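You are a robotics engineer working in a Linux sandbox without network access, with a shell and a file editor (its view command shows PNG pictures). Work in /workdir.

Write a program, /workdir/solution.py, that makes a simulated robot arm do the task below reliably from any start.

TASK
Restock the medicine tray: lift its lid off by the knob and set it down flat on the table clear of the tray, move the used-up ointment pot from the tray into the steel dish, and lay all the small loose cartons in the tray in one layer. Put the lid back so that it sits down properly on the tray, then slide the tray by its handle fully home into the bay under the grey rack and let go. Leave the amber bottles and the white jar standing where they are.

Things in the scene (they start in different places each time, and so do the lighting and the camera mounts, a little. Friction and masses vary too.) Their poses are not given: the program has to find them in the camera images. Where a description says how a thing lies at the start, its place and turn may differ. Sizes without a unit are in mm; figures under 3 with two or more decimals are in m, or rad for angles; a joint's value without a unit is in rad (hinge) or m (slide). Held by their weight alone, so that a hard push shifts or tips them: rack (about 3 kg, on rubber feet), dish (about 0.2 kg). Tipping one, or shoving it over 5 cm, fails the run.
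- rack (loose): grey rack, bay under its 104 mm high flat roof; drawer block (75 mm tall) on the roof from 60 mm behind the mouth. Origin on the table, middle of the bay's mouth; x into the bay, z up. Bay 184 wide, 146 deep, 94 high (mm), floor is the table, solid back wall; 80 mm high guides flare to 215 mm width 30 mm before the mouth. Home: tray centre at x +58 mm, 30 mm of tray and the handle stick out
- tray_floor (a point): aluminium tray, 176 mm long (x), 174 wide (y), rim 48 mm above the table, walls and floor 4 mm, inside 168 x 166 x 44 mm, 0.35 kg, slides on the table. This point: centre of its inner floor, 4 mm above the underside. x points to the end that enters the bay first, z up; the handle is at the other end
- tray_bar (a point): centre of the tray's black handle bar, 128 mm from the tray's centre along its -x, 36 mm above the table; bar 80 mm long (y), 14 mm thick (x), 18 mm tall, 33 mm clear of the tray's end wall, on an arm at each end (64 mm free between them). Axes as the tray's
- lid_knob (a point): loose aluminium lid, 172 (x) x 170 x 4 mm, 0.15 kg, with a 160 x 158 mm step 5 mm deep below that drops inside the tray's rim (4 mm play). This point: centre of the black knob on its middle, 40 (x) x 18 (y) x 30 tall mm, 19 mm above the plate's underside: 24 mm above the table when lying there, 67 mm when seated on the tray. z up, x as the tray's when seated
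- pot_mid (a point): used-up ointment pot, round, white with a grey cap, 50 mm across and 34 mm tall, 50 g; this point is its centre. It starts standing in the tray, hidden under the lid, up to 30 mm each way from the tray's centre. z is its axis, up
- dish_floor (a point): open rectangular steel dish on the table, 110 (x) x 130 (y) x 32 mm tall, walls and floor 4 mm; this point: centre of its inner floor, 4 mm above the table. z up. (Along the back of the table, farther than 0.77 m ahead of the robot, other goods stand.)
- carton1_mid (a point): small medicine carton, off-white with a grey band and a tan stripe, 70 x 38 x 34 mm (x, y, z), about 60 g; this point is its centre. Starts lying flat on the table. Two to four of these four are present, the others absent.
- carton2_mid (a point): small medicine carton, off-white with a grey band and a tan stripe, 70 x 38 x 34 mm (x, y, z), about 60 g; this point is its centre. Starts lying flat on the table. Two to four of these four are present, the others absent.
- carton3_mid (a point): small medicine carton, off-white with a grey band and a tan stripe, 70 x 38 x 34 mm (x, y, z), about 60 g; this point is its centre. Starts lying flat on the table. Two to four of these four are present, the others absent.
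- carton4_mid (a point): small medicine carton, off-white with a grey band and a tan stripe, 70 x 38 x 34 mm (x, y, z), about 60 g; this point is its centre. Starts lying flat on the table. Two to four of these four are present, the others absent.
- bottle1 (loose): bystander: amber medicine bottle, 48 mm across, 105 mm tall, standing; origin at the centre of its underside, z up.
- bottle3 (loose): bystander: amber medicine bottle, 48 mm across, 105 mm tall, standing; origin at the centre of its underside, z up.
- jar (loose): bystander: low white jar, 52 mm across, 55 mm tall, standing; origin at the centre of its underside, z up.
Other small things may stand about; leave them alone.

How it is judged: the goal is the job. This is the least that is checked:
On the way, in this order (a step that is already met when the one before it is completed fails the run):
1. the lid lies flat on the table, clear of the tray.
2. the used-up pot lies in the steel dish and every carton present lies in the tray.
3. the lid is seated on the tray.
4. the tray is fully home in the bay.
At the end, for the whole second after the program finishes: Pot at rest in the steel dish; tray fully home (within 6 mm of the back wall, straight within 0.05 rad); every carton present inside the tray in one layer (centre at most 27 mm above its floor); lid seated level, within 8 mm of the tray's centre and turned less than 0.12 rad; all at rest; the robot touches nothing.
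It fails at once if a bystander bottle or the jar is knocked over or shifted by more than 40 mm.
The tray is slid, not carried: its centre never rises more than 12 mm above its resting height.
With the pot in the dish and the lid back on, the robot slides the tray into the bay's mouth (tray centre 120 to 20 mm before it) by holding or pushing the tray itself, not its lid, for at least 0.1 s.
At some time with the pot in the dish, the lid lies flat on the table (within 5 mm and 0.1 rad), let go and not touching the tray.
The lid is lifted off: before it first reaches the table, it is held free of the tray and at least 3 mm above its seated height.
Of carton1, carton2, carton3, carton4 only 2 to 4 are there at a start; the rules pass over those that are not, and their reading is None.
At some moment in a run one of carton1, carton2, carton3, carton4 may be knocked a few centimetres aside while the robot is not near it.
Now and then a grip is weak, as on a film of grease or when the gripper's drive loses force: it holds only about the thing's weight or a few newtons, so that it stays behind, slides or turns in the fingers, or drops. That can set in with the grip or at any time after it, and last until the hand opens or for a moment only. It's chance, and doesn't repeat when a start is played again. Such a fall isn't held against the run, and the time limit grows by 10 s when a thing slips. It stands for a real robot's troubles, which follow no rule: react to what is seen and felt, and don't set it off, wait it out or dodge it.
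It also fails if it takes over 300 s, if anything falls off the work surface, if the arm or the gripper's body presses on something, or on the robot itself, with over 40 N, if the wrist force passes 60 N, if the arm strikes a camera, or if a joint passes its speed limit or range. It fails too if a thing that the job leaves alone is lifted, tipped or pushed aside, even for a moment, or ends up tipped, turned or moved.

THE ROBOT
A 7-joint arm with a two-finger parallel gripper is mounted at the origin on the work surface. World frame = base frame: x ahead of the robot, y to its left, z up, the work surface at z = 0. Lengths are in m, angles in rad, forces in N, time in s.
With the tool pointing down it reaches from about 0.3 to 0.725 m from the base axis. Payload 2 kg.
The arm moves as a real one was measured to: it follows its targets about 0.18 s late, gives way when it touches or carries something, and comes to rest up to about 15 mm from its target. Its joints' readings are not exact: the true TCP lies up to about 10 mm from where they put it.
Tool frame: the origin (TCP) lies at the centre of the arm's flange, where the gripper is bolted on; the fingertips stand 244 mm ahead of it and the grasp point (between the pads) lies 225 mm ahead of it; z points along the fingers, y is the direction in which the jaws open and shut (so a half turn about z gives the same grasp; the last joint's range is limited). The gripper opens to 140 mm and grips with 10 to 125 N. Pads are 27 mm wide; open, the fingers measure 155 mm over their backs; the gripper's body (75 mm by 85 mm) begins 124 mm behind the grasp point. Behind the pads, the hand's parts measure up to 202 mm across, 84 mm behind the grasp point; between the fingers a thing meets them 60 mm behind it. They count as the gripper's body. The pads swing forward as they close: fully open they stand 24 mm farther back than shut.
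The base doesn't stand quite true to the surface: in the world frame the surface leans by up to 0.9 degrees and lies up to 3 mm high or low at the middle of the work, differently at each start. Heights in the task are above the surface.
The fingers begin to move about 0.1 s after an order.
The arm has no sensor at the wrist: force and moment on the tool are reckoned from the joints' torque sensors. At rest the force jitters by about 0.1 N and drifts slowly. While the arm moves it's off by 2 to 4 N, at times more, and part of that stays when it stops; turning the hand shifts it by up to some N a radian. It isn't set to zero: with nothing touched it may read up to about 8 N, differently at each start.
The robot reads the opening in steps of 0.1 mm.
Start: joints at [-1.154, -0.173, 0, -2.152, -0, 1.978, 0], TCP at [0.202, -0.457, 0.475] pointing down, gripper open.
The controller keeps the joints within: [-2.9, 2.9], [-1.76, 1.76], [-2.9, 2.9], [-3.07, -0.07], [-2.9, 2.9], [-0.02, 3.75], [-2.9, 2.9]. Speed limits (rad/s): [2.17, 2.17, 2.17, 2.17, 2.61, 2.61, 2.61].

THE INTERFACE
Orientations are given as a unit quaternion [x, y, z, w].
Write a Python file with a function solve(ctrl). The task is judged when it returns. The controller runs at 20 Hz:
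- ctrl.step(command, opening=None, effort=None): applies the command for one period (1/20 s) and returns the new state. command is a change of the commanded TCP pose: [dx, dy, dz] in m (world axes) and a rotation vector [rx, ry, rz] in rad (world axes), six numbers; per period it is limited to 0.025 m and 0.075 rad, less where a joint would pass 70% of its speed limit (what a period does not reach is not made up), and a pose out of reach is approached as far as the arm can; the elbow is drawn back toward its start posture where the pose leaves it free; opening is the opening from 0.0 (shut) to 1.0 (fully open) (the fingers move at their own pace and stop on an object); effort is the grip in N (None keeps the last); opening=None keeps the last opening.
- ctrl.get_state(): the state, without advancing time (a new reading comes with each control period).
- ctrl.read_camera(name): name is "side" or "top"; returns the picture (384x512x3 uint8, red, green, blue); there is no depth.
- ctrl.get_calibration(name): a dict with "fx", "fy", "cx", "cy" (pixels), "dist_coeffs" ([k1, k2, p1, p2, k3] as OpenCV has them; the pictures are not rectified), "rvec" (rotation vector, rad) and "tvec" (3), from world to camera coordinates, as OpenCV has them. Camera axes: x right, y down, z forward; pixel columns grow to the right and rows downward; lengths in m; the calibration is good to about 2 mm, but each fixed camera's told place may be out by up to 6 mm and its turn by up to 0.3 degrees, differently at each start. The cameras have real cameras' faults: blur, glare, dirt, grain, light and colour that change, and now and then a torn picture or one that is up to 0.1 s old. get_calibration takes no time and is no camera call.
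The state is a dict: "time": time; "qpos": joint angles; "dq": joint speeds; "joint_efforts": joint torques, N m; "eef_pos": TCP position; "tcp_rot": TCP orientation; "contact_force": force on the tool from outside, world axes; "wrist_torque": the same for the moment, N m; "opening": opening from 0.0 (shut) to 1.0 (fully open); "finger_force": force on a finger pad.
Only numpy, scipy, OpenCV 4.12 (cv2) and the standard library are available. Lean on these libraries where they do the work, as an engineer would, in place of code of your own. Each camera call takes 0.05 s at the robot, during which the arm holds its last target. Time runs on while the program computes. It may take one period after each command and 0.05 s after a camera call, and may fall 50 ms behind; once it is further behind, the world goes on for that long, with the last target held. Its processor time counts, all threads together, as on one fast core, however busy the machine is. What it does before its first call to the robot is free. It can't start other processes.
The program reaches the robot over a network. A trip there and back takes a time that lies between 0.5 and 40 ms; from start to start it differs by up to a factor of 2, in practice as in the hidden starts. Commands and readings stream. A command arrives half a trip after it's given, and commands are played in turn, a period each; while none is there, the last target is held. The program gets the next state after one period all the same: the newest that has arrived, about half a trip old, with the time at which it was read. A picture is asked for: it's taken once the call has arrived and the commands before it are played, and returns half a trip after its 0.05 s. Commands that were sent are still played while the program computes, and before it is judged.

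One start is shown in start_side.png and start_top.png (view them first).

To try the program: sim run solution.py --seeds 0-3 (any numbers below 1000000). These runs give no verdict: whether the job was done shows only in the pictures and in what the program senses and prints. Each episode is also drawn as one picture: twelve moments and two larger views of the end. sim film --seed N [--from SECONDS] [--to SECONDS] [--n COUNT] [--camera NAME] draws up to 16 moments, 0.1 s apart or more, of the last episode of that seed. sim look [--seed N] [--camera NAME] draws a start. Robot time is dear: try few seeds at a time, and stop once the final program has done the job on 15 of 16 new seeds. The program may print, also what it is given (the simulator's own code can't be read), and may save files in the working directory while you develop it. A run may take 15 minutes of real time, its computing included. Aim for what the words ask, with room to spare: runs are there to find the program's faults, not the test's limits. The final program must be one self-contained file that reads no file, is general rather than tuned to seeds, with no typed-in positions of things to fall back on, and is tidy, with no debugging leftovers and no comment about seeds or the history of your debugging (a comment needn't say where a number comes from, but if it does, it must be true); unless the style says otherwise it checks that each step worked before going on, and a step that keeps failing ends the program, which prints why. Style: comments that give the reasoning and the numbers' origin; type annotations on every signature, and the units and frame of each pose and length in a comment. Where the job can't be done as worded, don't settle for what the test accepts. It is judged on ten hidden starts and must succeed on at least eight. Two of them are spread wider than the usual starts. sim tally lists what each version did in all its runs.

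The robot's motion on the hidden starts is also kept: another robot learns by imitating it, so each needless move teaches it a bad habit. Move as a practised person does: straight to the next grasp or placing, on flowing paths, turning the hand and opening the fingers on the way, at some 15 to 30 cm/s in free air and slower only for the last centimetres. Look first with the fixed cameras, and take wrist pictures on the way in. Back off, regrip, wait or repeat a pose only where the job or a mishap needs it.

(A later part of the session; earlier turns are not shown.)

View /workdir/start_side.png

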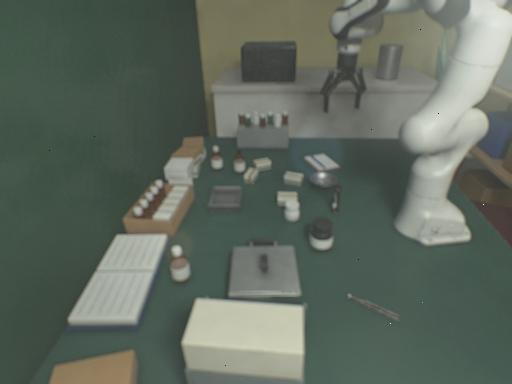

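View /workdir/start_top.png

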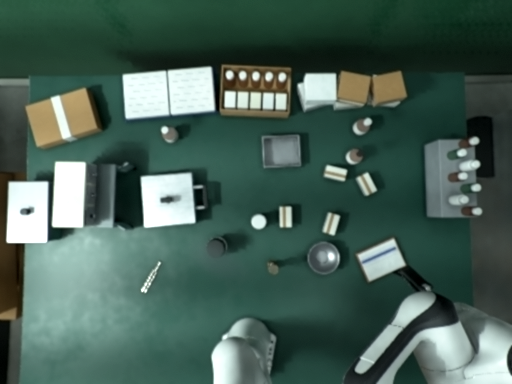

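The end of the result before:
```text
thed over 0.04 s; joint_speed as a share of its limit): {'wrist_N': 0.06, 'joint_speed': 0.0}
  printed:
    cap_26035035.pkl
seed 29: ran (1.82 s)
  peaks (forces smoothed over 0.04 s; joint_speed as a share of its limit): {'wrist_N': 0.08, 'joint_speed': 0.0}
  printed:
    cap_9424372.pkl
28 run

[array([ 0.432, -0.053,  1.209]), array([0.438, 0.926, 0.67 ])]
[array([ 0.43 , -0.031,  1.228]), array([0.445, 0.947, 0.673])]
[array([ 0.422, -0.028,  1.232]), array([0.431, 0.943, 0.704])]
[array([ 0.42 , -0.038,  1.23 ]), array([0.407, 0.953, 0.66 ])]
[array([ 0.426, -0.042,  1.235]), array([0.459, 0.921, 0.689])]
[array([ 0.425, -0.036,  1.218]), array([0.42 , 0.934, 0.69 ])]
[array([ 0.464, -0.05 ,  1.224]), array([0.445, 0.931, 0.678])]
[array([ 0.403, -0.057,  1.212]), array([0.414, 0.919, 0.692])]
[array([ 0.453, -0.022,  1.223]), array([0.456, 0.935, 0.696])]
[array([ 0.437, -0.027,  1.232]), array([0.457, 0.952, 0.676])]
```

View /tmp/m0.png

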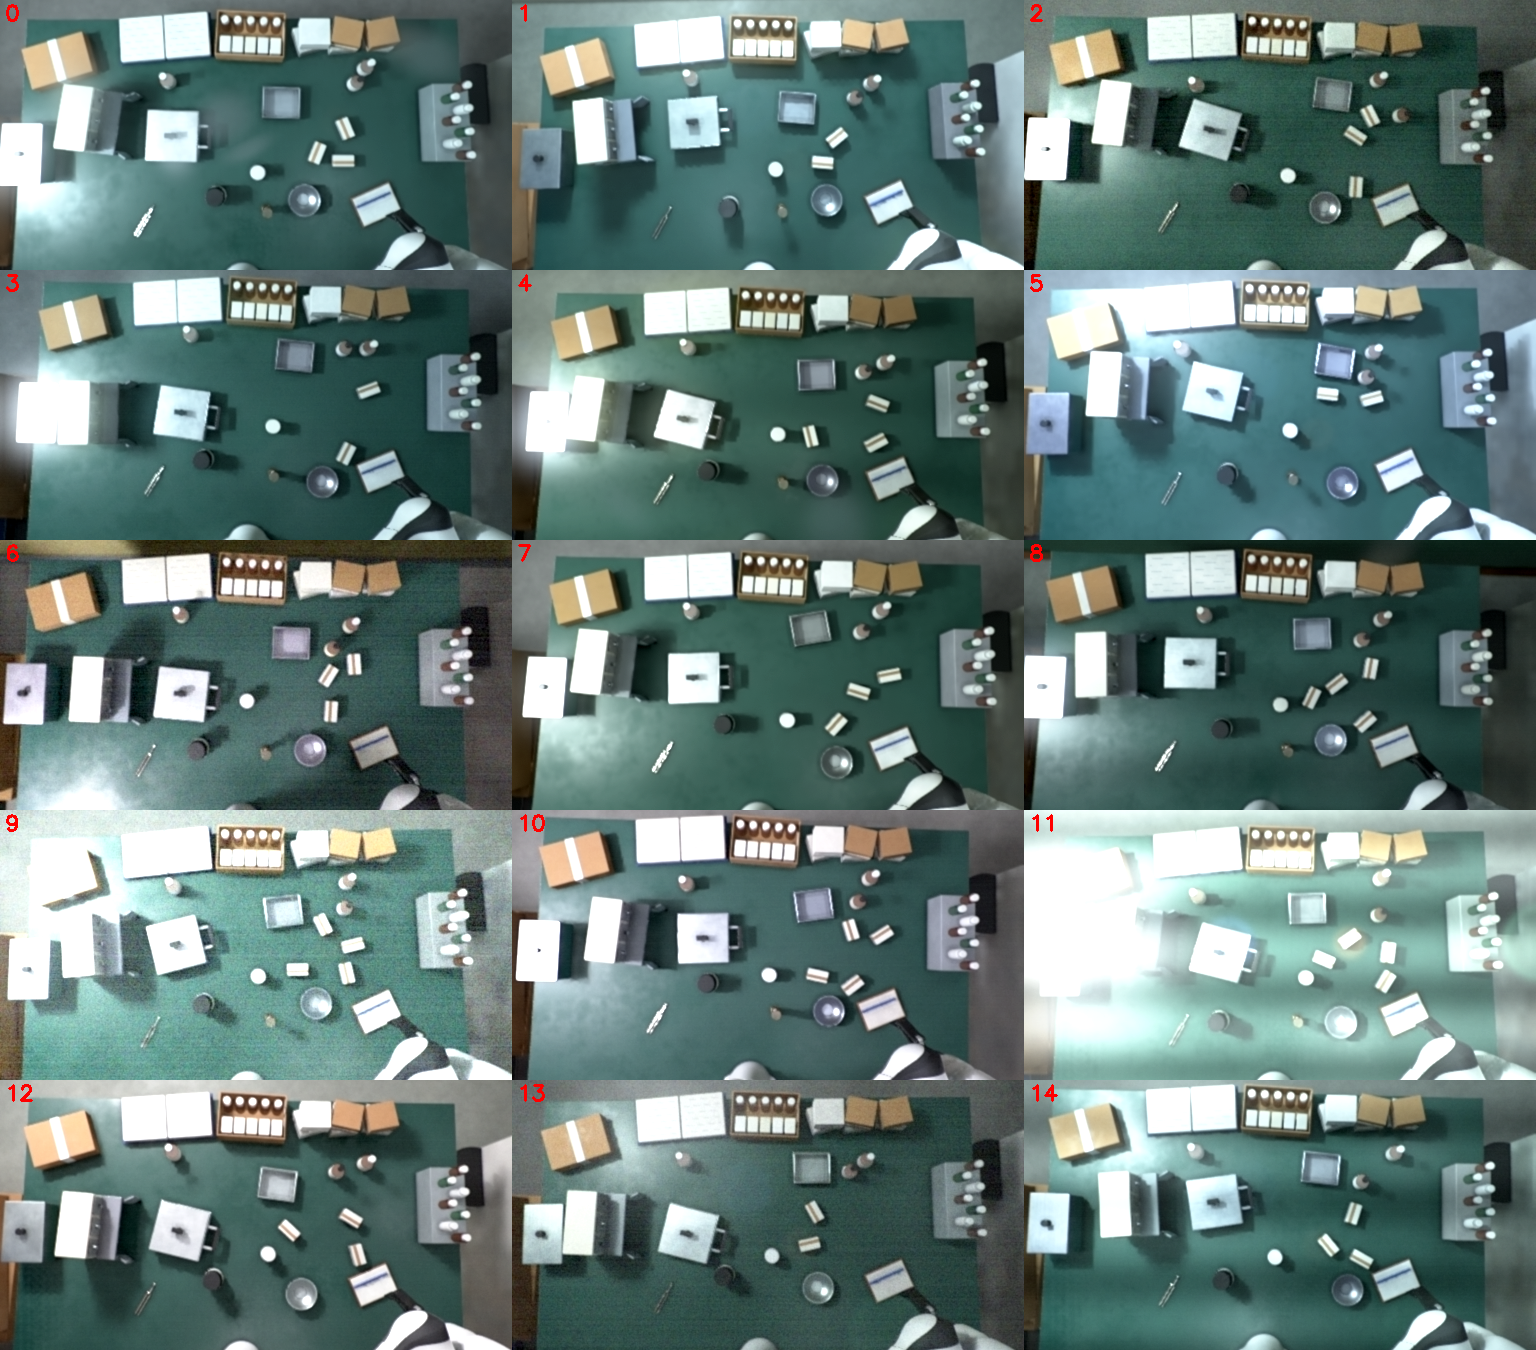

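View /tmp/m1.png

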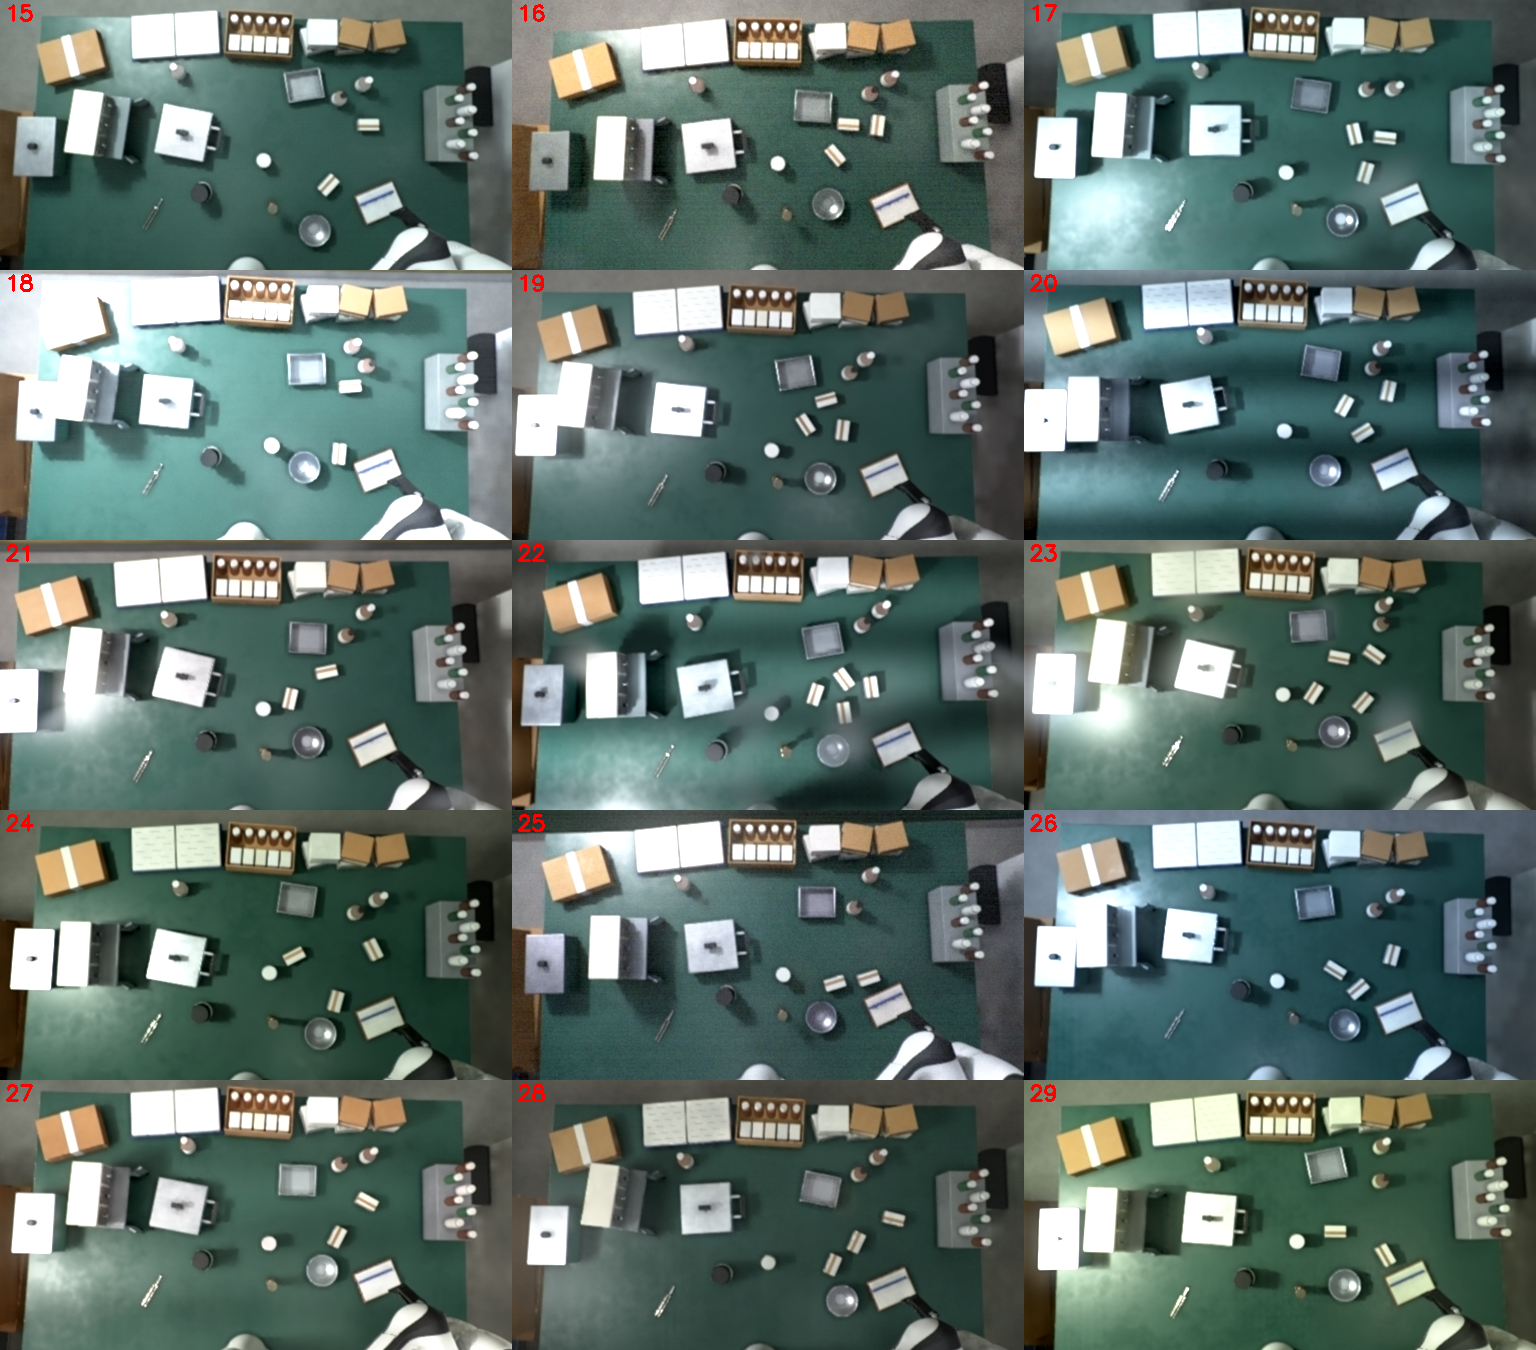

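```bash
cd /workdir; cat > dev/v0.py <<'E'
import pickle,cv2,numpy as np
D=[pickle.load(open(f'data/s{s}.pkl','rb')) for s in range(30)]
im=[cv2.putText(D[s]['side'][0][120:384,130:386,::-1].copy(),str(s),(5,20),0,.7,(0,0,255),2) for s in range(30)]
cv2.imwrite(f'/tmp/m0.png',np.vstack([np.hstack(im[i:i+6]) for i in range(0,30,6)]))
out=[]
for s in (1,11):
    c=D[s]['cal']['top']; X,Y=np.meshgrid(np.arange(.85,0.1,-.001),np.arange(.8,-.6,-.001),indexing='ij')
    P=np.stack([X,Y,0*X+.04],-1).reshape(-1,3); K=np.array([[c['fx'],0,c['cx']],[0,c['fy'],c['cy']],[0,0,1]])
    uv=cv2.projectPoints(P,c['rvec'],c['tvec'],K,c['dist_coeffs'])[0].reshape(*X.shape,2).astype('f')
    o=cv2.remap(np.mean(D[s]['top'],0).astype('u1')[...,::-1].copy(),uv,None,cv2.INTER_CUBIC)
    for x in np.arange(.2,.85,.1):
        for y in np.arange(-.5,.8,.1):
            p=(round((.8-y)*1000),round((.85-x)*1000)); cv2.circle(o,p,2,(0,0,255),-1); cv2.putText(o,f'{x:.1f},{y:.1f}',p,0,.35,(0,0,255))
    out.append(o)
cv2.imwrite('/tmp/m1.png',np.vstack(out))
E
python3 dev/v0.py
```

View /tmp/m0.png

View /tmp/m1.png

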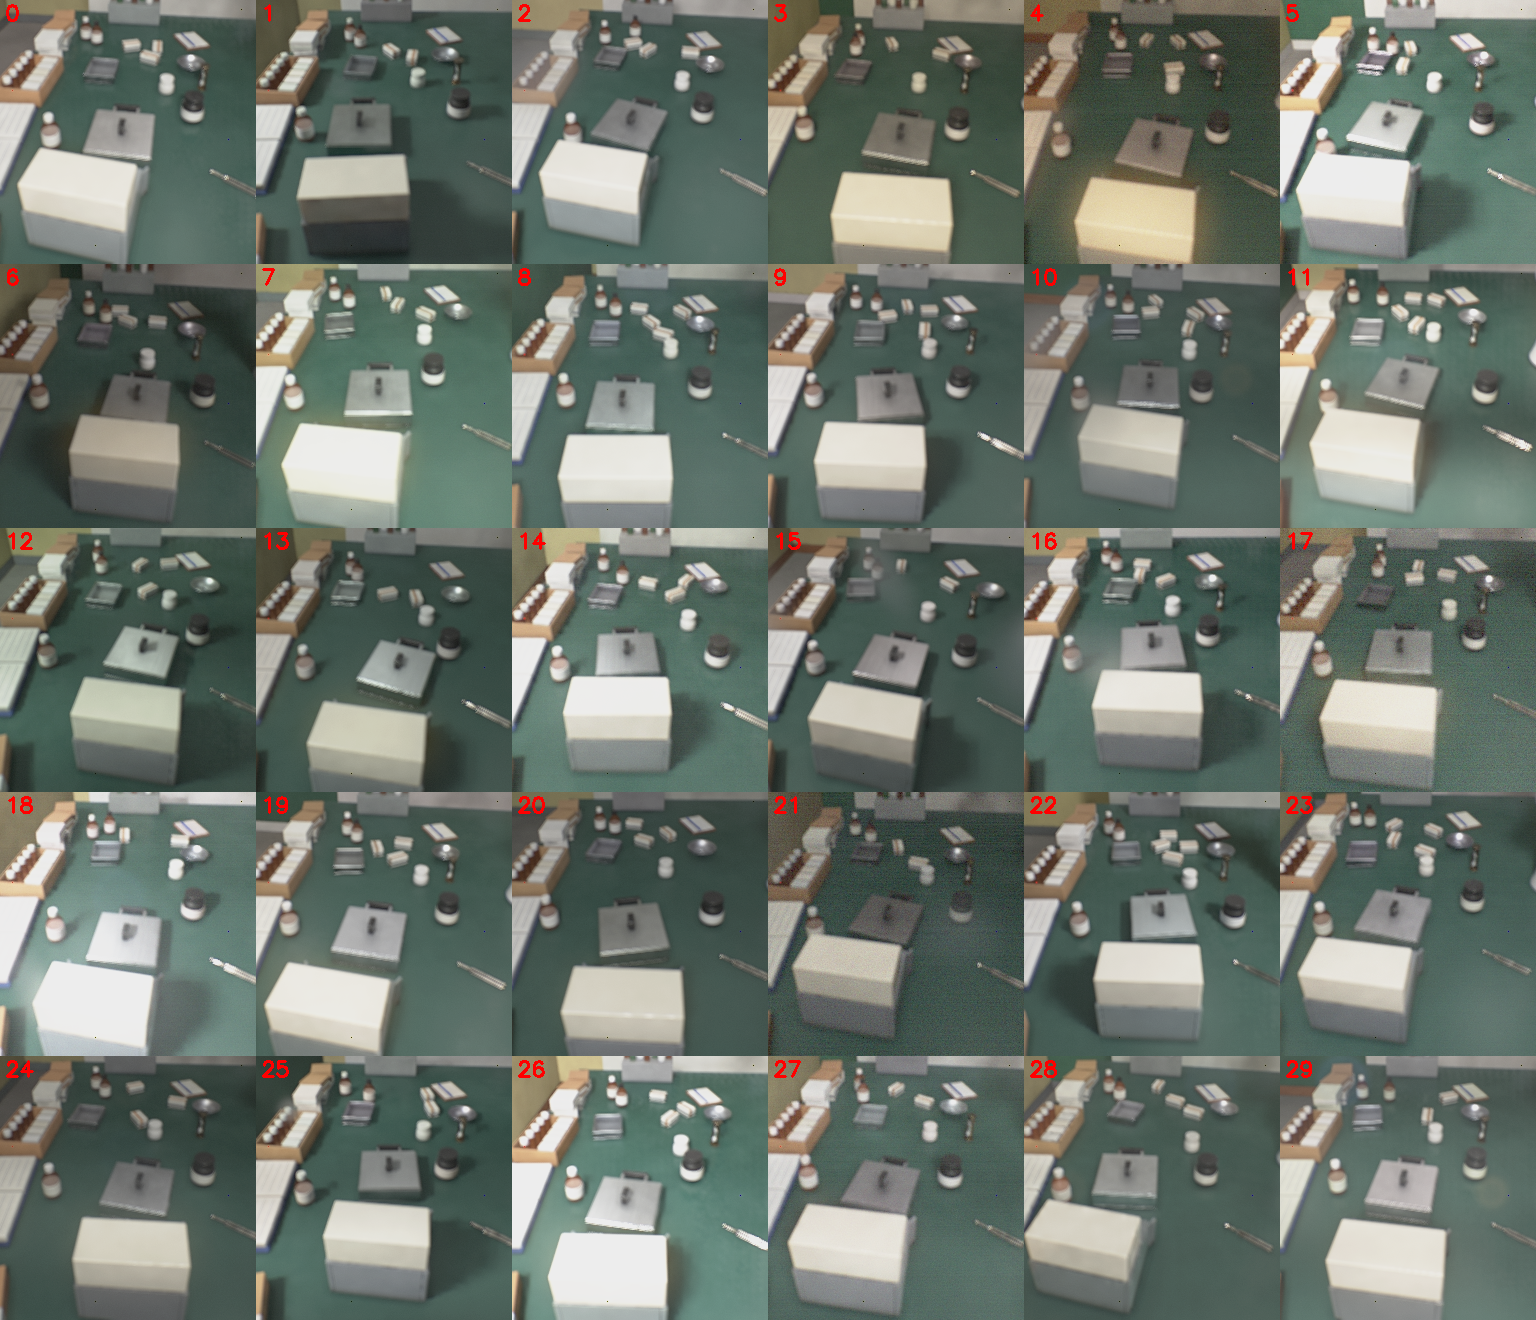

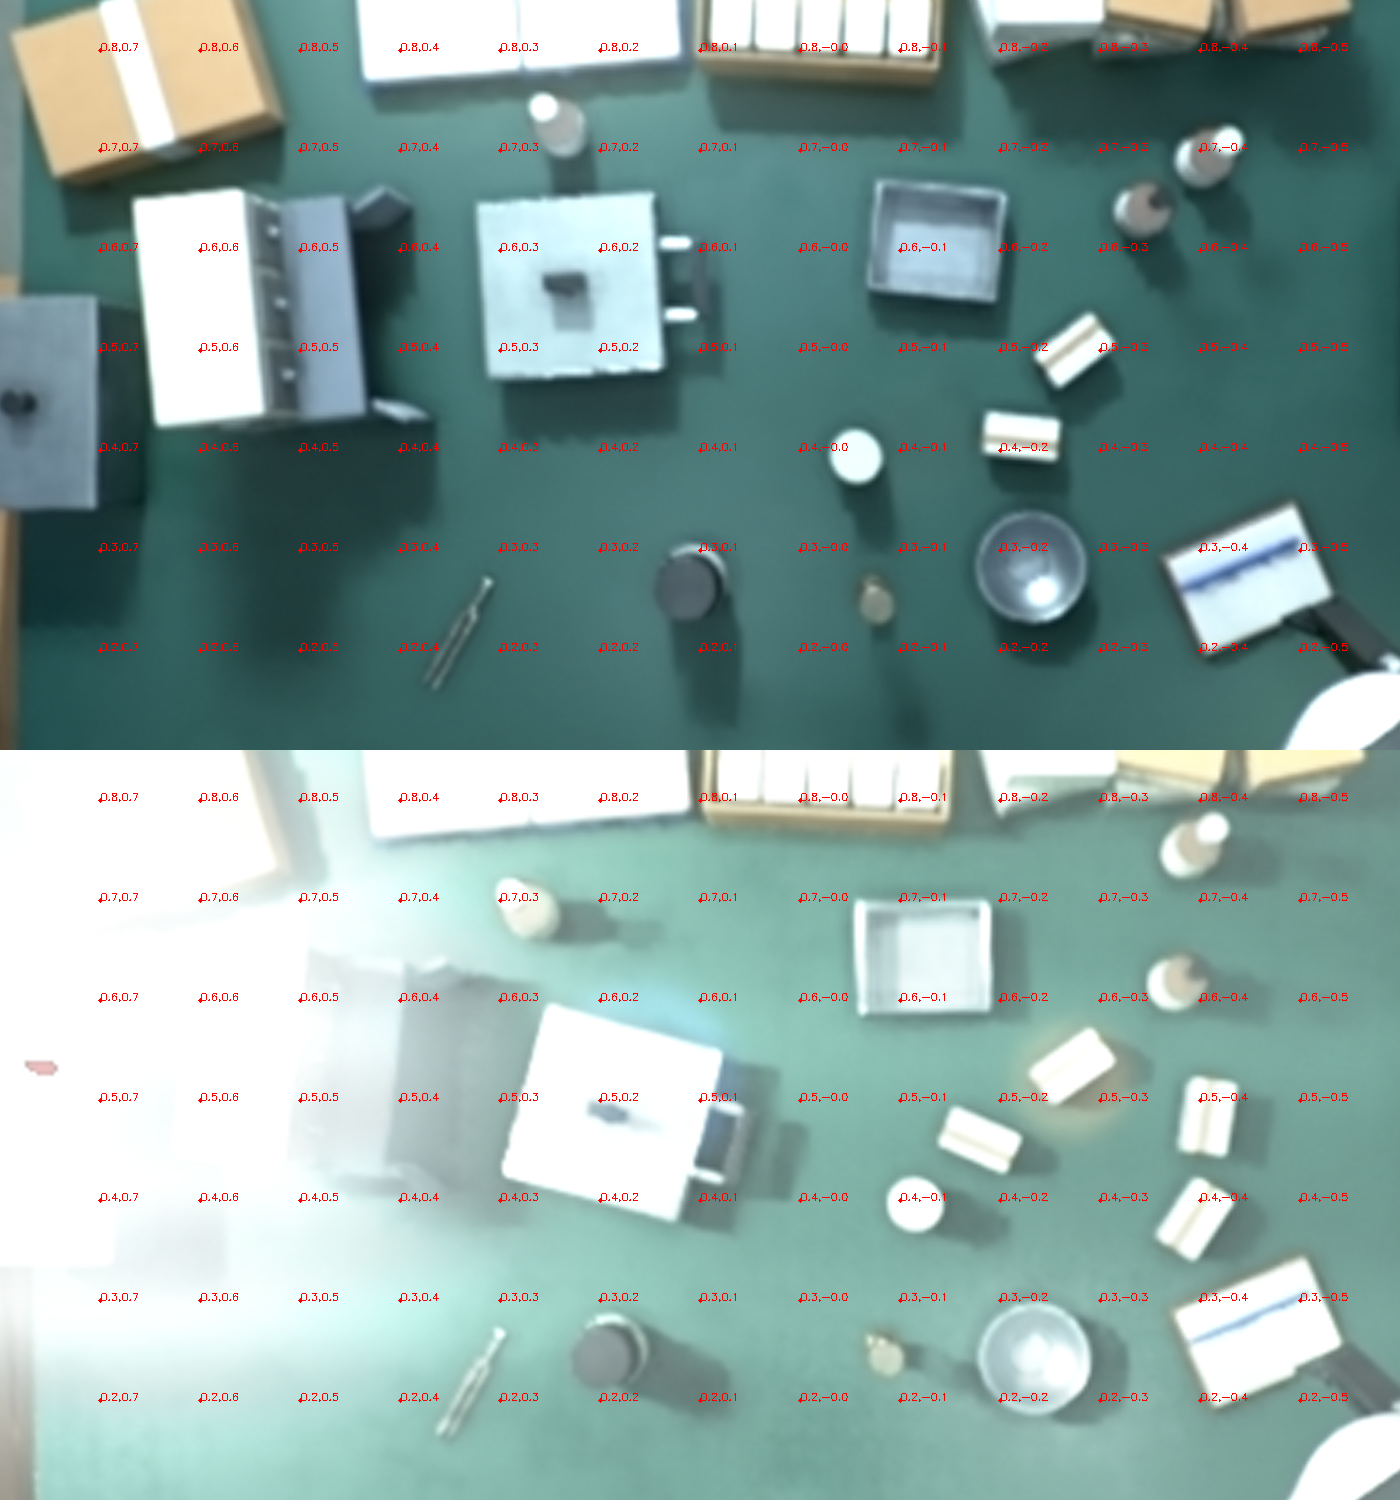

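```bash
cd /workdir; cat > dev/exp1.py <<'E'
import pickle, numpy as np
from scipy.spatial.transform import Rotation as Ro
def solve(ctrl):
    s=ctrl.get_state(); log=[]; pics=[]
    cmd=np.array(s['eef_pos']); R=Ro.from_quat(s['tcp_rot']); m=R.as_matrix(); yaw=np.arctan2(m[1,0],m[0,0])
    cur=np.r_[cmd,yaw]; print(cur)
    def step(d,op=None):
        nonlocal cur,s
        cur=cur+d; s=ctrl.step([d[0],d[1],d[2],0,0,d[3]],op,30); log.append((cur.copy(),op,s))
    def go(t,T,op=None,wait=14,pic=True):
        a=cur.copy(); t=np.array(t,float); t[2]+=.244; n=int(T*20)
        for i in range(1,n+1):
            u=i/n; step(a+(t-a)*(3*u*u-2*u**3)-cur,op)
        for i in range(wait): step(np.zeros(4),op)
        print(np.round(t,3),np.round((s['eef_pos']-cur[:3])*1e3,1),np.round(s['contact_force'],1),np.round(s['qpos'],2))
        if pic: pics.append((s,ctrl.read_camera('top'),ctrl.read_camera('side')))
    pics.append((s,ctrl.read_camera('top'),ctrl.read_camera('side')))
    go([.45,-.38,.15,-1.0],1.6,.5)
    go([.45,-.38,.05,0],1.3,.5)
    go([.45,-.38,.15,0],.8,.5,0,False)
    go([.5,-.1,.15,.8],1.6,.5)
    go([.56,.225,.13,1.57],1.8,.4)
    go([.56,.225,.095,1.57],.6,.4)
    go([.56,.225,.12,1.57],.6,0.)
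    go([.4,.27,.12,0],1.8,.27)
    go([.2,.48,.12,1.57],1.8,1)
    go([.2,.48,.025,1.57],1.2,0)
    f0=s['contact_force'][2]
    for i in range(80):
        step(np.array([0,0,-.001,0]))
        if s['contact_force'][2]-f0>12: break
    go([.2,.48,cur[2]-.244,1.57],.1)
    go([.2,.48,.1,1.57],.8,.5)
    pickle.dump(dict(log=log,pics=pics,cal={n:ctrl.get_calibration(n) for n in ('top','side')}),open('exp1.pkl','wb'))
E
time sim run dev/exp1.py --seeds 1; mv exp1.pkl data/; python3 -c "import matplotlib; print('mpl')"
```

```text
seed 1: ran (26.74 s)
  peaks (forces smoothed over 0.04 s; joint_speed as a share of its limit): {'wrist_N': 16.8, 'joint_speed': 0.55}
  printed:
    [ 0.20242512 -0.45720744  0.47598698 -1.15399031]
    [ 0.45  -0.38   0.394 -1.   ] [-4.5  4.1  0.5] [ 0.3 -0.7 -1.9] [-0.86  0.14  0.16 -1.99 -0.01  2.13  0.3 ]
    [ 0.45  -0.38   0.294  0.   ] [ 3.6 -0.2  2.5] [ 1.   0.7 -1.9] [-0.83  0.3   0.14 -2.04 -0.05  2.33 -0.64]
    [ 0.45  -0.38   0.394  0.   ] [  1.9   0.9 -19.4] [ 1.7  1.1 -1.1] [-0.81  0.18  0.11 -1.99 -0.05  2.18 -0.65]
    [ 0.5   -0.1    0.394  0.8  ] [ 8.9 -1.  -0.8] [ 0.9  3.1 -0.4] [-0.42 -0.04  0.22 -2.22 -0.01  2.16 -0.97]
    [0.56  0.225 0.374 1.57 ] [-4.2 -1.3 -0.7] [-1.6  4.6  0.1] [ 0.13  0.21  0.27 -1.96 -0.06  2.17 -1.12]
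    [0.56  0.225 0.339 1.57 ] [1.7 1.  0.1] [-2.1  2.6 -1. ] [ 0.23  0.27  0.17 -1.96 -0.06  2.22 -1.12]
    [0.56  0.225 0.364 1.57 ] [ 0.7  0.5 -4.3] [-2.1  3.  -0.7] [ 0.28  0.24  0.11 -1.95 -0.05  2.19 -1.13]
    [0.4   0.27  0.364 0.   ] [ 9.3  2.9 -1.6] [-0.1  0.7 -1.1] [ 0.5  -0.08  0.09 -2.34 -0.01  2.25  0.57]
    [0.2   0.48  0.364 1.57 ] [-0.9 -4.9  0. ] [-2.6  2.8 -1.4] [ 0.97 -0.02  0.2  -2.27 -0.01  2.26 -0.37]
    [0.2   0.48  0.269 1.57 ] [2.6 2.8 1.7] [-2.6  2.1 -0.5] [ 1.07  0.17  0.1  -2.31 -0.01  2.47 -0.37]
    [0.2   0.48  0.231 1.57 ] [ 1.8  3.1 19.7] [-4.4 -0.3 16.7] [ 1.13  0.21  0.05 -2.31 -0.01  2.52 -0.37]
    [0.2   0.48  0.344 1.57 ] [ 1.2 -0.   0.2] [-1.2  4.1 -1.1] [ 1.14  0.03  0.04 -2.28 -0.01  2.32 -0.37]
seed 1 drawn, picture: /workdir/pics/film_31_1.png
1 run

real	1m2.040s
user	0m0.040s
sys	0m0.031s
Traceback (most recent call last):
  File "<string>", line 1, in <module>
    import matplotlib; print('mpl')
    ^^^^^^^^^^^^^^^^^
ModuleNotFoundError: No module named 'matplotlib'
```

```bash
cd /workdir; cat > dev/plot.py <<'E'
import cv2,numpy as np
def plot(t,rows,fn,W=1500,H=190,marks=()):
    out=[];t=np.asarray(t)
    for name,Y in rows:
        Y=np.asarray(Y,float).reshape(len(t),-1); im=np.full((H,W,3),255,'u1'); lo,hi=Y.min(),Y.max()+1e-9
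        fx=lambda v:(50+(v-t[0])/(t[-1]-t[0])*(W-60)); fy=lambda v:H-10-(v-lo)/(hi-lo)*(H-20)
        st=10**np.floor(np.log10((hi-lo)/2)); st*= 5 if (hi-lo)/st>15 else 2 if (hi-lo)/st>7 else 1
        for v in np.arange(np.ceil(lo/st)*st,hi,st):
            cv2.line(im,(50,int(fy(v))),(W,int(fy(v))),(220,)*3); cv2.putText(im,'%g'%round(v,5),(0,int(fy(v))+4),0,.4,(0,0,0))
        for v in np.arange(np.ceil(t[0]),t[-1]):
            cv2.line(im,(int(fx(v)),0),(int(fx(v)),H),(220,)*3); cv2.putText(im,'%d'%v,(int(fx(v)),H-1),0,.35,(0,0,0))
        for k in range(Y.shape[1]):
            cv2.polylines(im,[np.stack([fx(t),fy(Y[:,k])],1).astype('i4')],False,[(0,0,255),(0,160,0),(255,0,0),(0,0,0)][k%4],1,cv2.LINE_AA)
        cv2.putText(im,name,(60,14),0,.5,(0,0,0)); out.append(im)
    cv2.imwrite(fn,np.vstack(out))
E
cat > dev/a1.py <<'E'
import pickle,cv2,numpy as np
from plot import plot
from scipy.spatial.transform import Rotation as Ro
d=pickle.load(open('data/exp1.pkl','rb')); L=d['log']
t=[l[2]['time'] for l in L]; c=np.array([l[0] for l in L]); g=lambda k:np.array([l[2][k] for l in L])
R=Ro.from_quat(g('tcp_rot')); Rc=Ro.from_euler('z',c[:,3])*Ro.from_euler('x',np.pi)
tip=g('eef_pos')+R.apply([0,0,.244])
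cd=np.stack([np.interp(np.array(t)-.18,t,c[:,k]) for k in range(4)],1)
Rd=Ro.from_euler('z',cd[:,3])*Ro.from_euler('x',np.pi)
plot(t,[('cmd',c[:,:3]),('tcp - delayed cmd',(g('eef_pos')-cd[:,:3])*1e3),('tip - delayed',(tip-cd[:,:3]+[0,0,.244])*1e3),('rot err',(R*Rd.inv()).as_rotvec()),('F',g('contact_force')),('M',g('wrist_torque')),('op',g('opening')*140),('ff',g('finger_force'))],'/tmp/p.png')
out=[]
for s,*ims in d['pics']:
    R=Ro.from_quat(s['tcp_rot']); row=[]
    for n,im in zip(('top','side'),ims):
        cal=d['cal'][n];K=np.array([[cal['fx'],0,cal['cx']],[0,cal['fy'],cal['cy']],[0,0,1]])
        pr=lambda P:cv2.projectPoints(s['eef_pos']+R.apply(P),cal['rvec'],cal['tvec'],K,cal['dist_coeffs'])[0].reshape(-1,2)
        cc=np.round(pr([[0,0,.18]])[0]); o=cv2.resize(cv2.getRectSubPix(im[...,::-1].copy(),(91,91),tuple(cc)),None,fx=4,fy=4,interpolation=cv2.INTER_CUBIC)
        w=s['opening']*.07; z=.244-.024*s['opening']**2
        for p in pr([[x,y,z] for x in(-.0135,.0135) for y in (-w,w)]): cv2.circle(o,tuple(np.round((p-cc+45.5)*4-.5).astype(int)),1,(0,0,255),-1)
        row.append(o)
    out.append(np.hstack(row))
cv2.imwrite('/tmp/m0.png',np.vstack([np.hstack(out[i:i+2]) for i in range(0,10,2)]))
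print(np.unique(np.round(np.diff(t),3),return_counts=True))
E
python3 dev/a1.py
```

View /tmp/p.png

View /tmp/m0.png

```text
(array([0.05 , 0.2  , 0.208]), array([461,   5,   5]))
```

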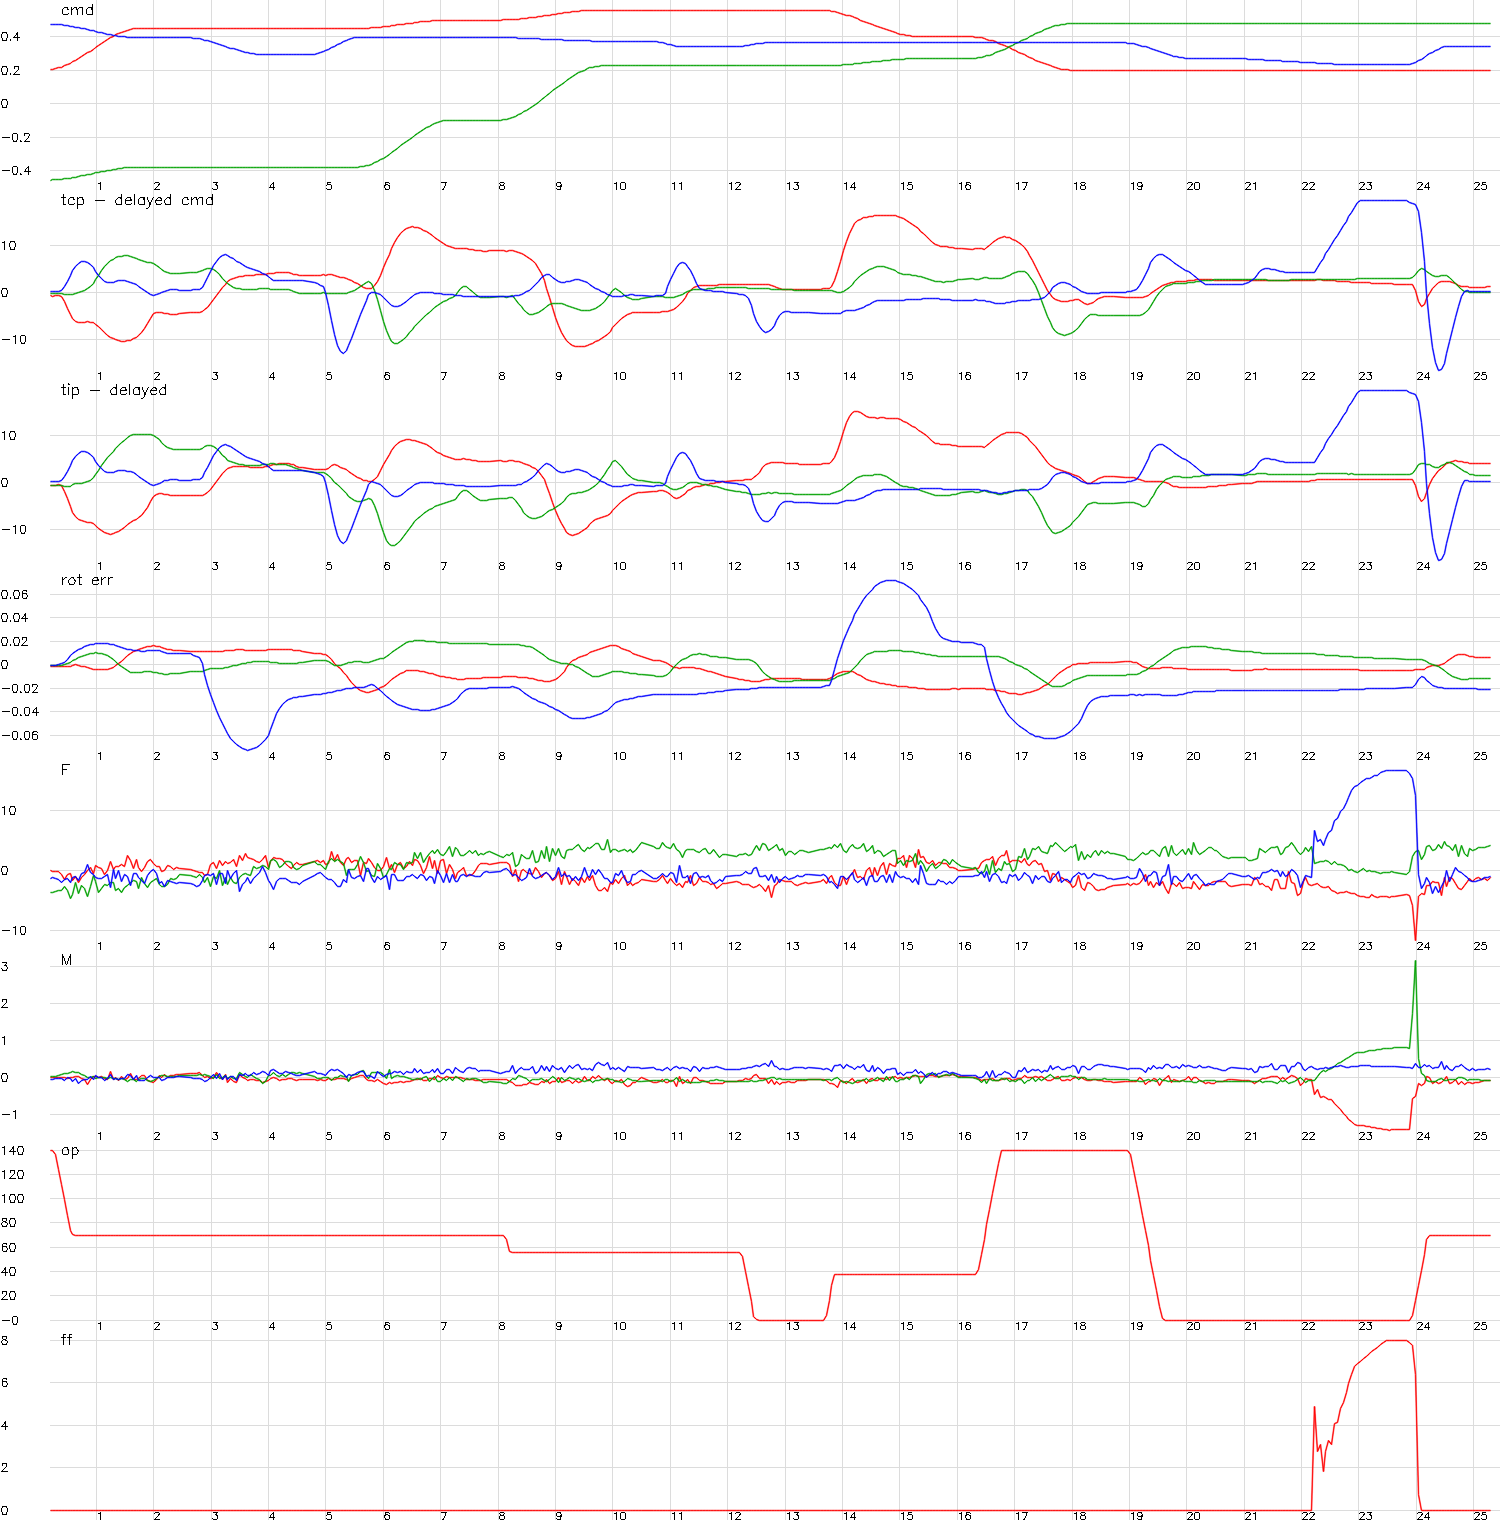

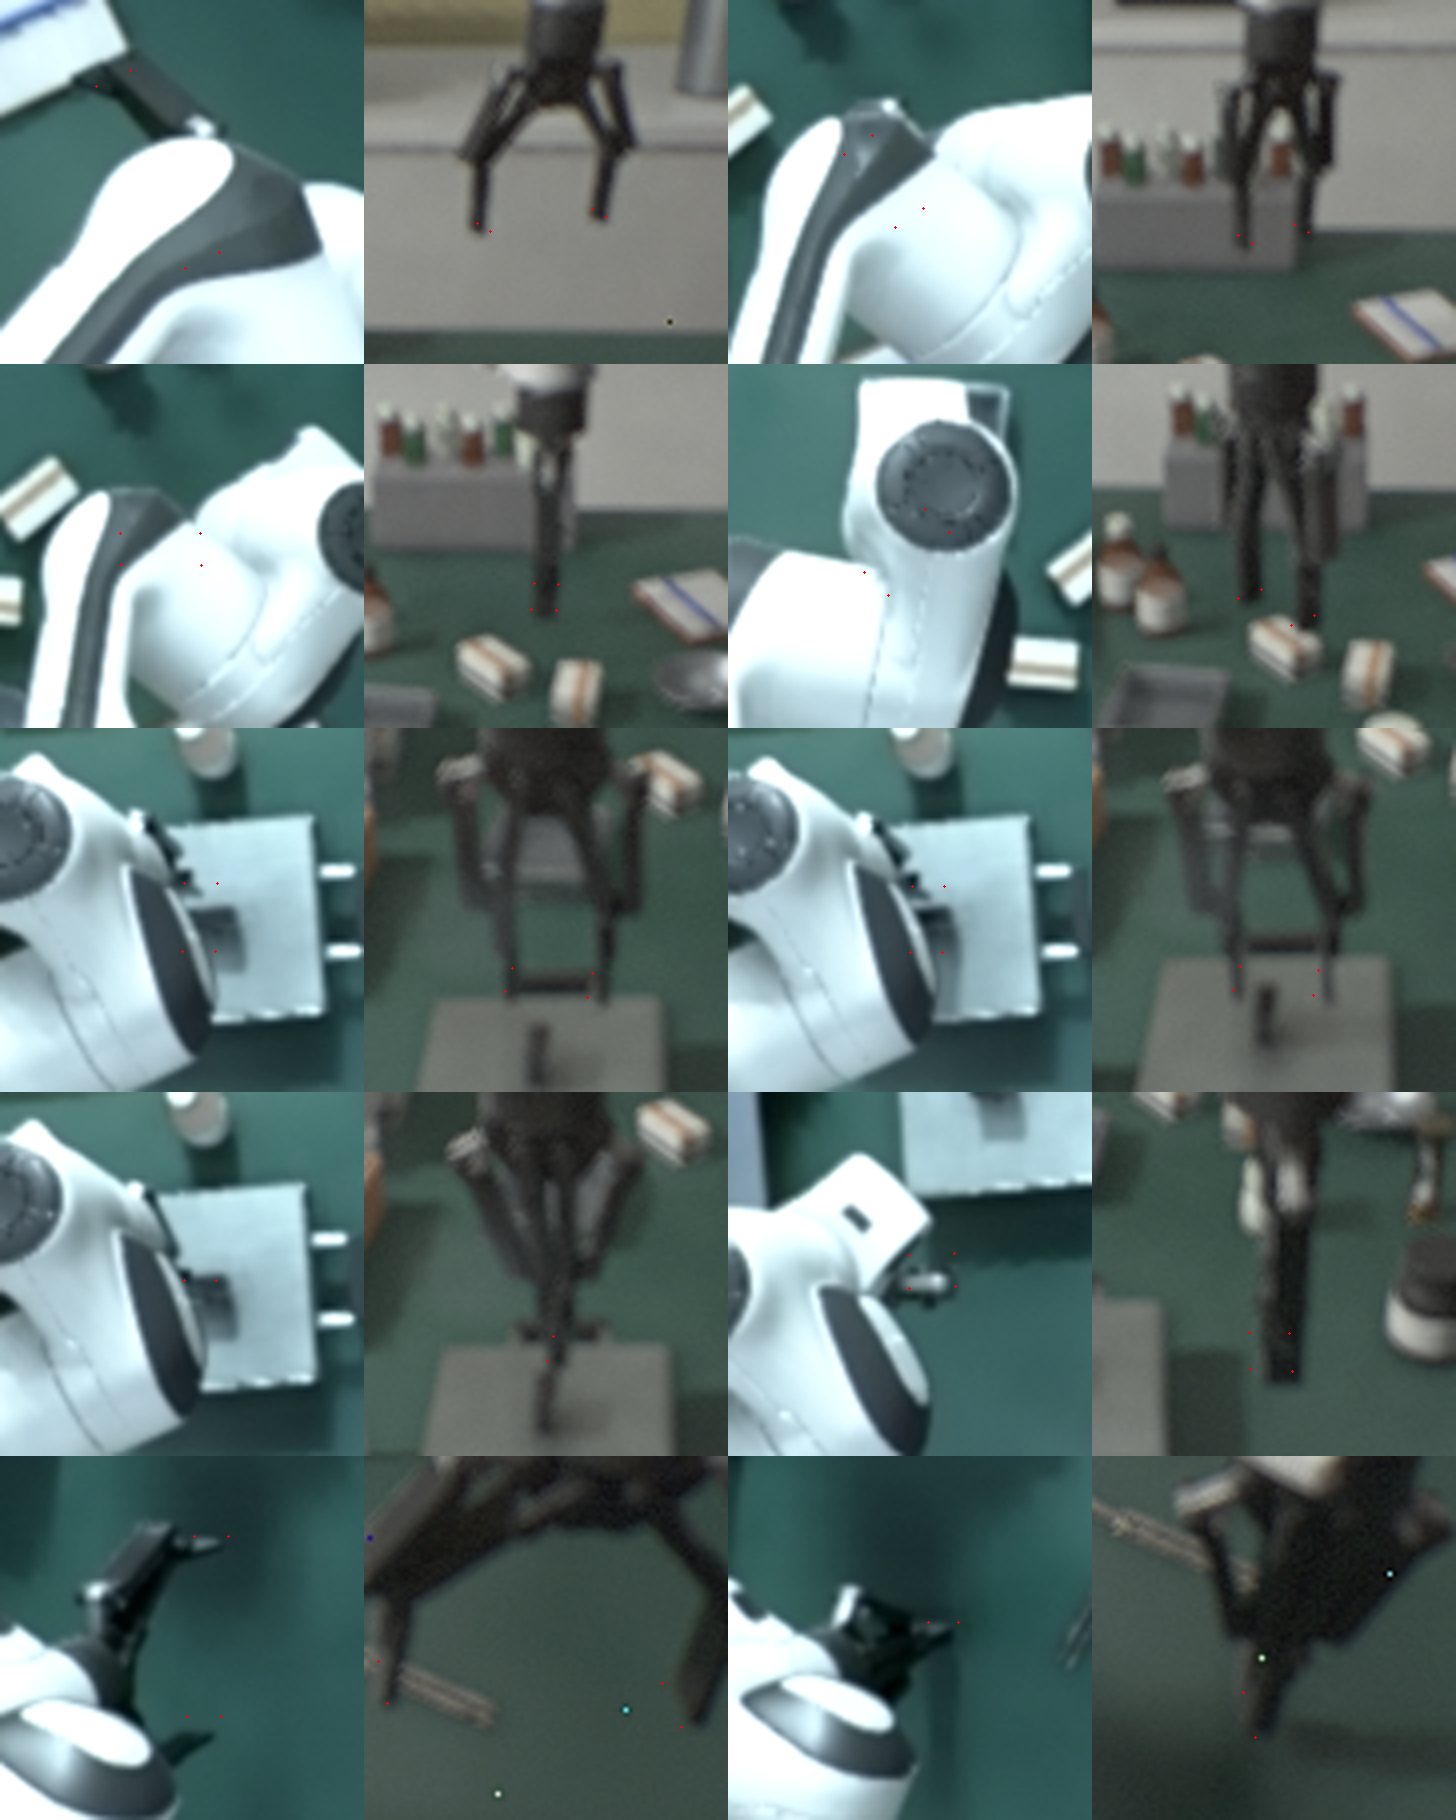

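```bash
cd /workdir; cat > dev/a2.py <<'E'
import pickle,cv2,numpy as np,time
from scipy.spatial.transform import Rotation as Ro
d=pickle.load(open('data/exp1.pkl','rb')); L=d['log']
DH=[(0,.333,0),(0,0,-1),(0,.316,1),(.0825,0,1),(-.0825,.384,-1),(0,0,1),(.088,.107,1)]
def fk(q):
    p=np.zeros(3);R=np.eye(3);o=[];ax=[]
    for (a,dd,al),t in zip(DH,q):
        p=p+R[:,0]*a; R=R@Ro.from_euler('XZ',[al*np.pi/2,t]).as_matrix(); p=p+R[:,2]*dd; o.append(p);ax.append(R[:,2])
    return np.array(o),np.array(ax)
print('fk',max(np.abs(fk(l[2]['qpos'])[0][-1]-l[2]['eef_pos']).max() for l in L))
t=np.array([l[2]['time'] for l in L]); c=np.array([l[0] for l in L]); g=lambda k:np.array([l[2][k] for l in L])
n=(t<21).sum(); P=g('eef_pos'); dq=g('dq')
J=[]
for q in g('qpos'):
    o,ax=fk(q); J.append(np.vstack([np.cross(ax,o[-1]-o).T,ax.T]))
J=np.array(J); R=Ro.from_quat(g('tcp_rot'));res=[]
for dl in (0,1,2,3):
  for a in (.2,.22,.25,.28,.3,.35,.4,.5):
    for b in (.35,.4,.5,.6,.8,1):
        m=c[0].copy();m2=m.copy();M=[]
        for i in range(len(c)):
            m+=a*(c[max(i-dl,0)]-m); m2+=b*(m-m2); M.append(m2.copy())
        M=np.array(M); e=np.c_[P-M[:,:3],.25*(R*(Ro.from_euler('z',M[:,3])*Ro.from_euler('x',np.pi)).inv()).as_rotvec()]
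        mv=np.abs(dq).max(1)>.05; mv[n:]=0
        A=(J*np.array([1,1,1,.25,.25,.25])[:,None]*np.tanh(dq/.02)[:,None,:])[mv].reshape(-1,7)
        x=np.linalg.lstsq(A,e[mv].ravel())[0]; res.append((np.std(A@x-e[mv].ravel())*1e3,e[mv].std()*1e3,dl,a,b,np.round(x,4)))
for r in sorted(res,key=lambda r:r[0])[:5]:print(r)
D=[pickle.load(open(f'data/s{s}.pkl','rb')) for s in range(30)];bad=[]
for s,dd in enumerate(D):
    for nme in('top','side'):
        f=[cv2.GaussianBlur(i[...,1].astype('f'),(0,0),1) for i in dd[nme]]; f=[i-cv2.GaussianBlur(i,(0,0),4) for i in f]; m=np.median(f,0)
        for k in range(4): bad.append(((np.abs(f[k]-m)>10).sum(),s,nme,k))
bad.sort(reverse=True);print(bad[:8])
cv2.imwrite('/tmp/m0.png',np.hstack([D[s][n][k][...,::-1] for _,s,n,k in bad[:3]]))
E
python3 dev/a2.py
```

View /tmp/m0.png

```text
fk 3.399998727288134e-05
(np.float64(3.3993413357935514), np.float64(4.507660297233466), 3, 0.5, 0.8, array([ 0.0021, -0.0085,  0.0039, -0.0101, -0.0149, -0.014 , -0.0233]))
(np.float64(3.414813829861809), np.float64(4.603806541236779), 2, 0.4, 0.6, array([ 0.0014, -0.0089,  0.0028, -0.0105, -0.0161, -0.0144, -0.025 ]))
(np.float64(3.422442520225714), np.float64(4.33480576894917), 3, 0.4, 1, array([ 0.004 , -0.0072,  0.006 , -0.0087, -0.0124, -0.013 , -0.0179]))
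(np.float64(3.4385382014481345), np.float64(4.702288103822287), 2, 0.35, 0.8, array([ 0.001 , -0.0093,  0.0021, -0.0109, -0.0168, -0.0147, -0.0263]))
(np.float64(3.444118220123635), np.float64(4.336464659273855), 2, 0.5, 0.4, array([ 0.0039, -0.0072,  0.0058, -0.0086, -0.0126, -0.013 , -0.0178]))
[(np.int64(6126), 20, 'top', 3), (np.int64(2038), 11, 'top', 3), (np.int64(1836), 22, 'top', 1), (np.int64(1788), 11, 'top', 0), (np.int64(1278), 11, 'top', 1), (np.int64(1034), 11, 'top', 2), (np.int64(803), 14, 'top', 3), (np.int64(715), 22, 'top', 0)]
```

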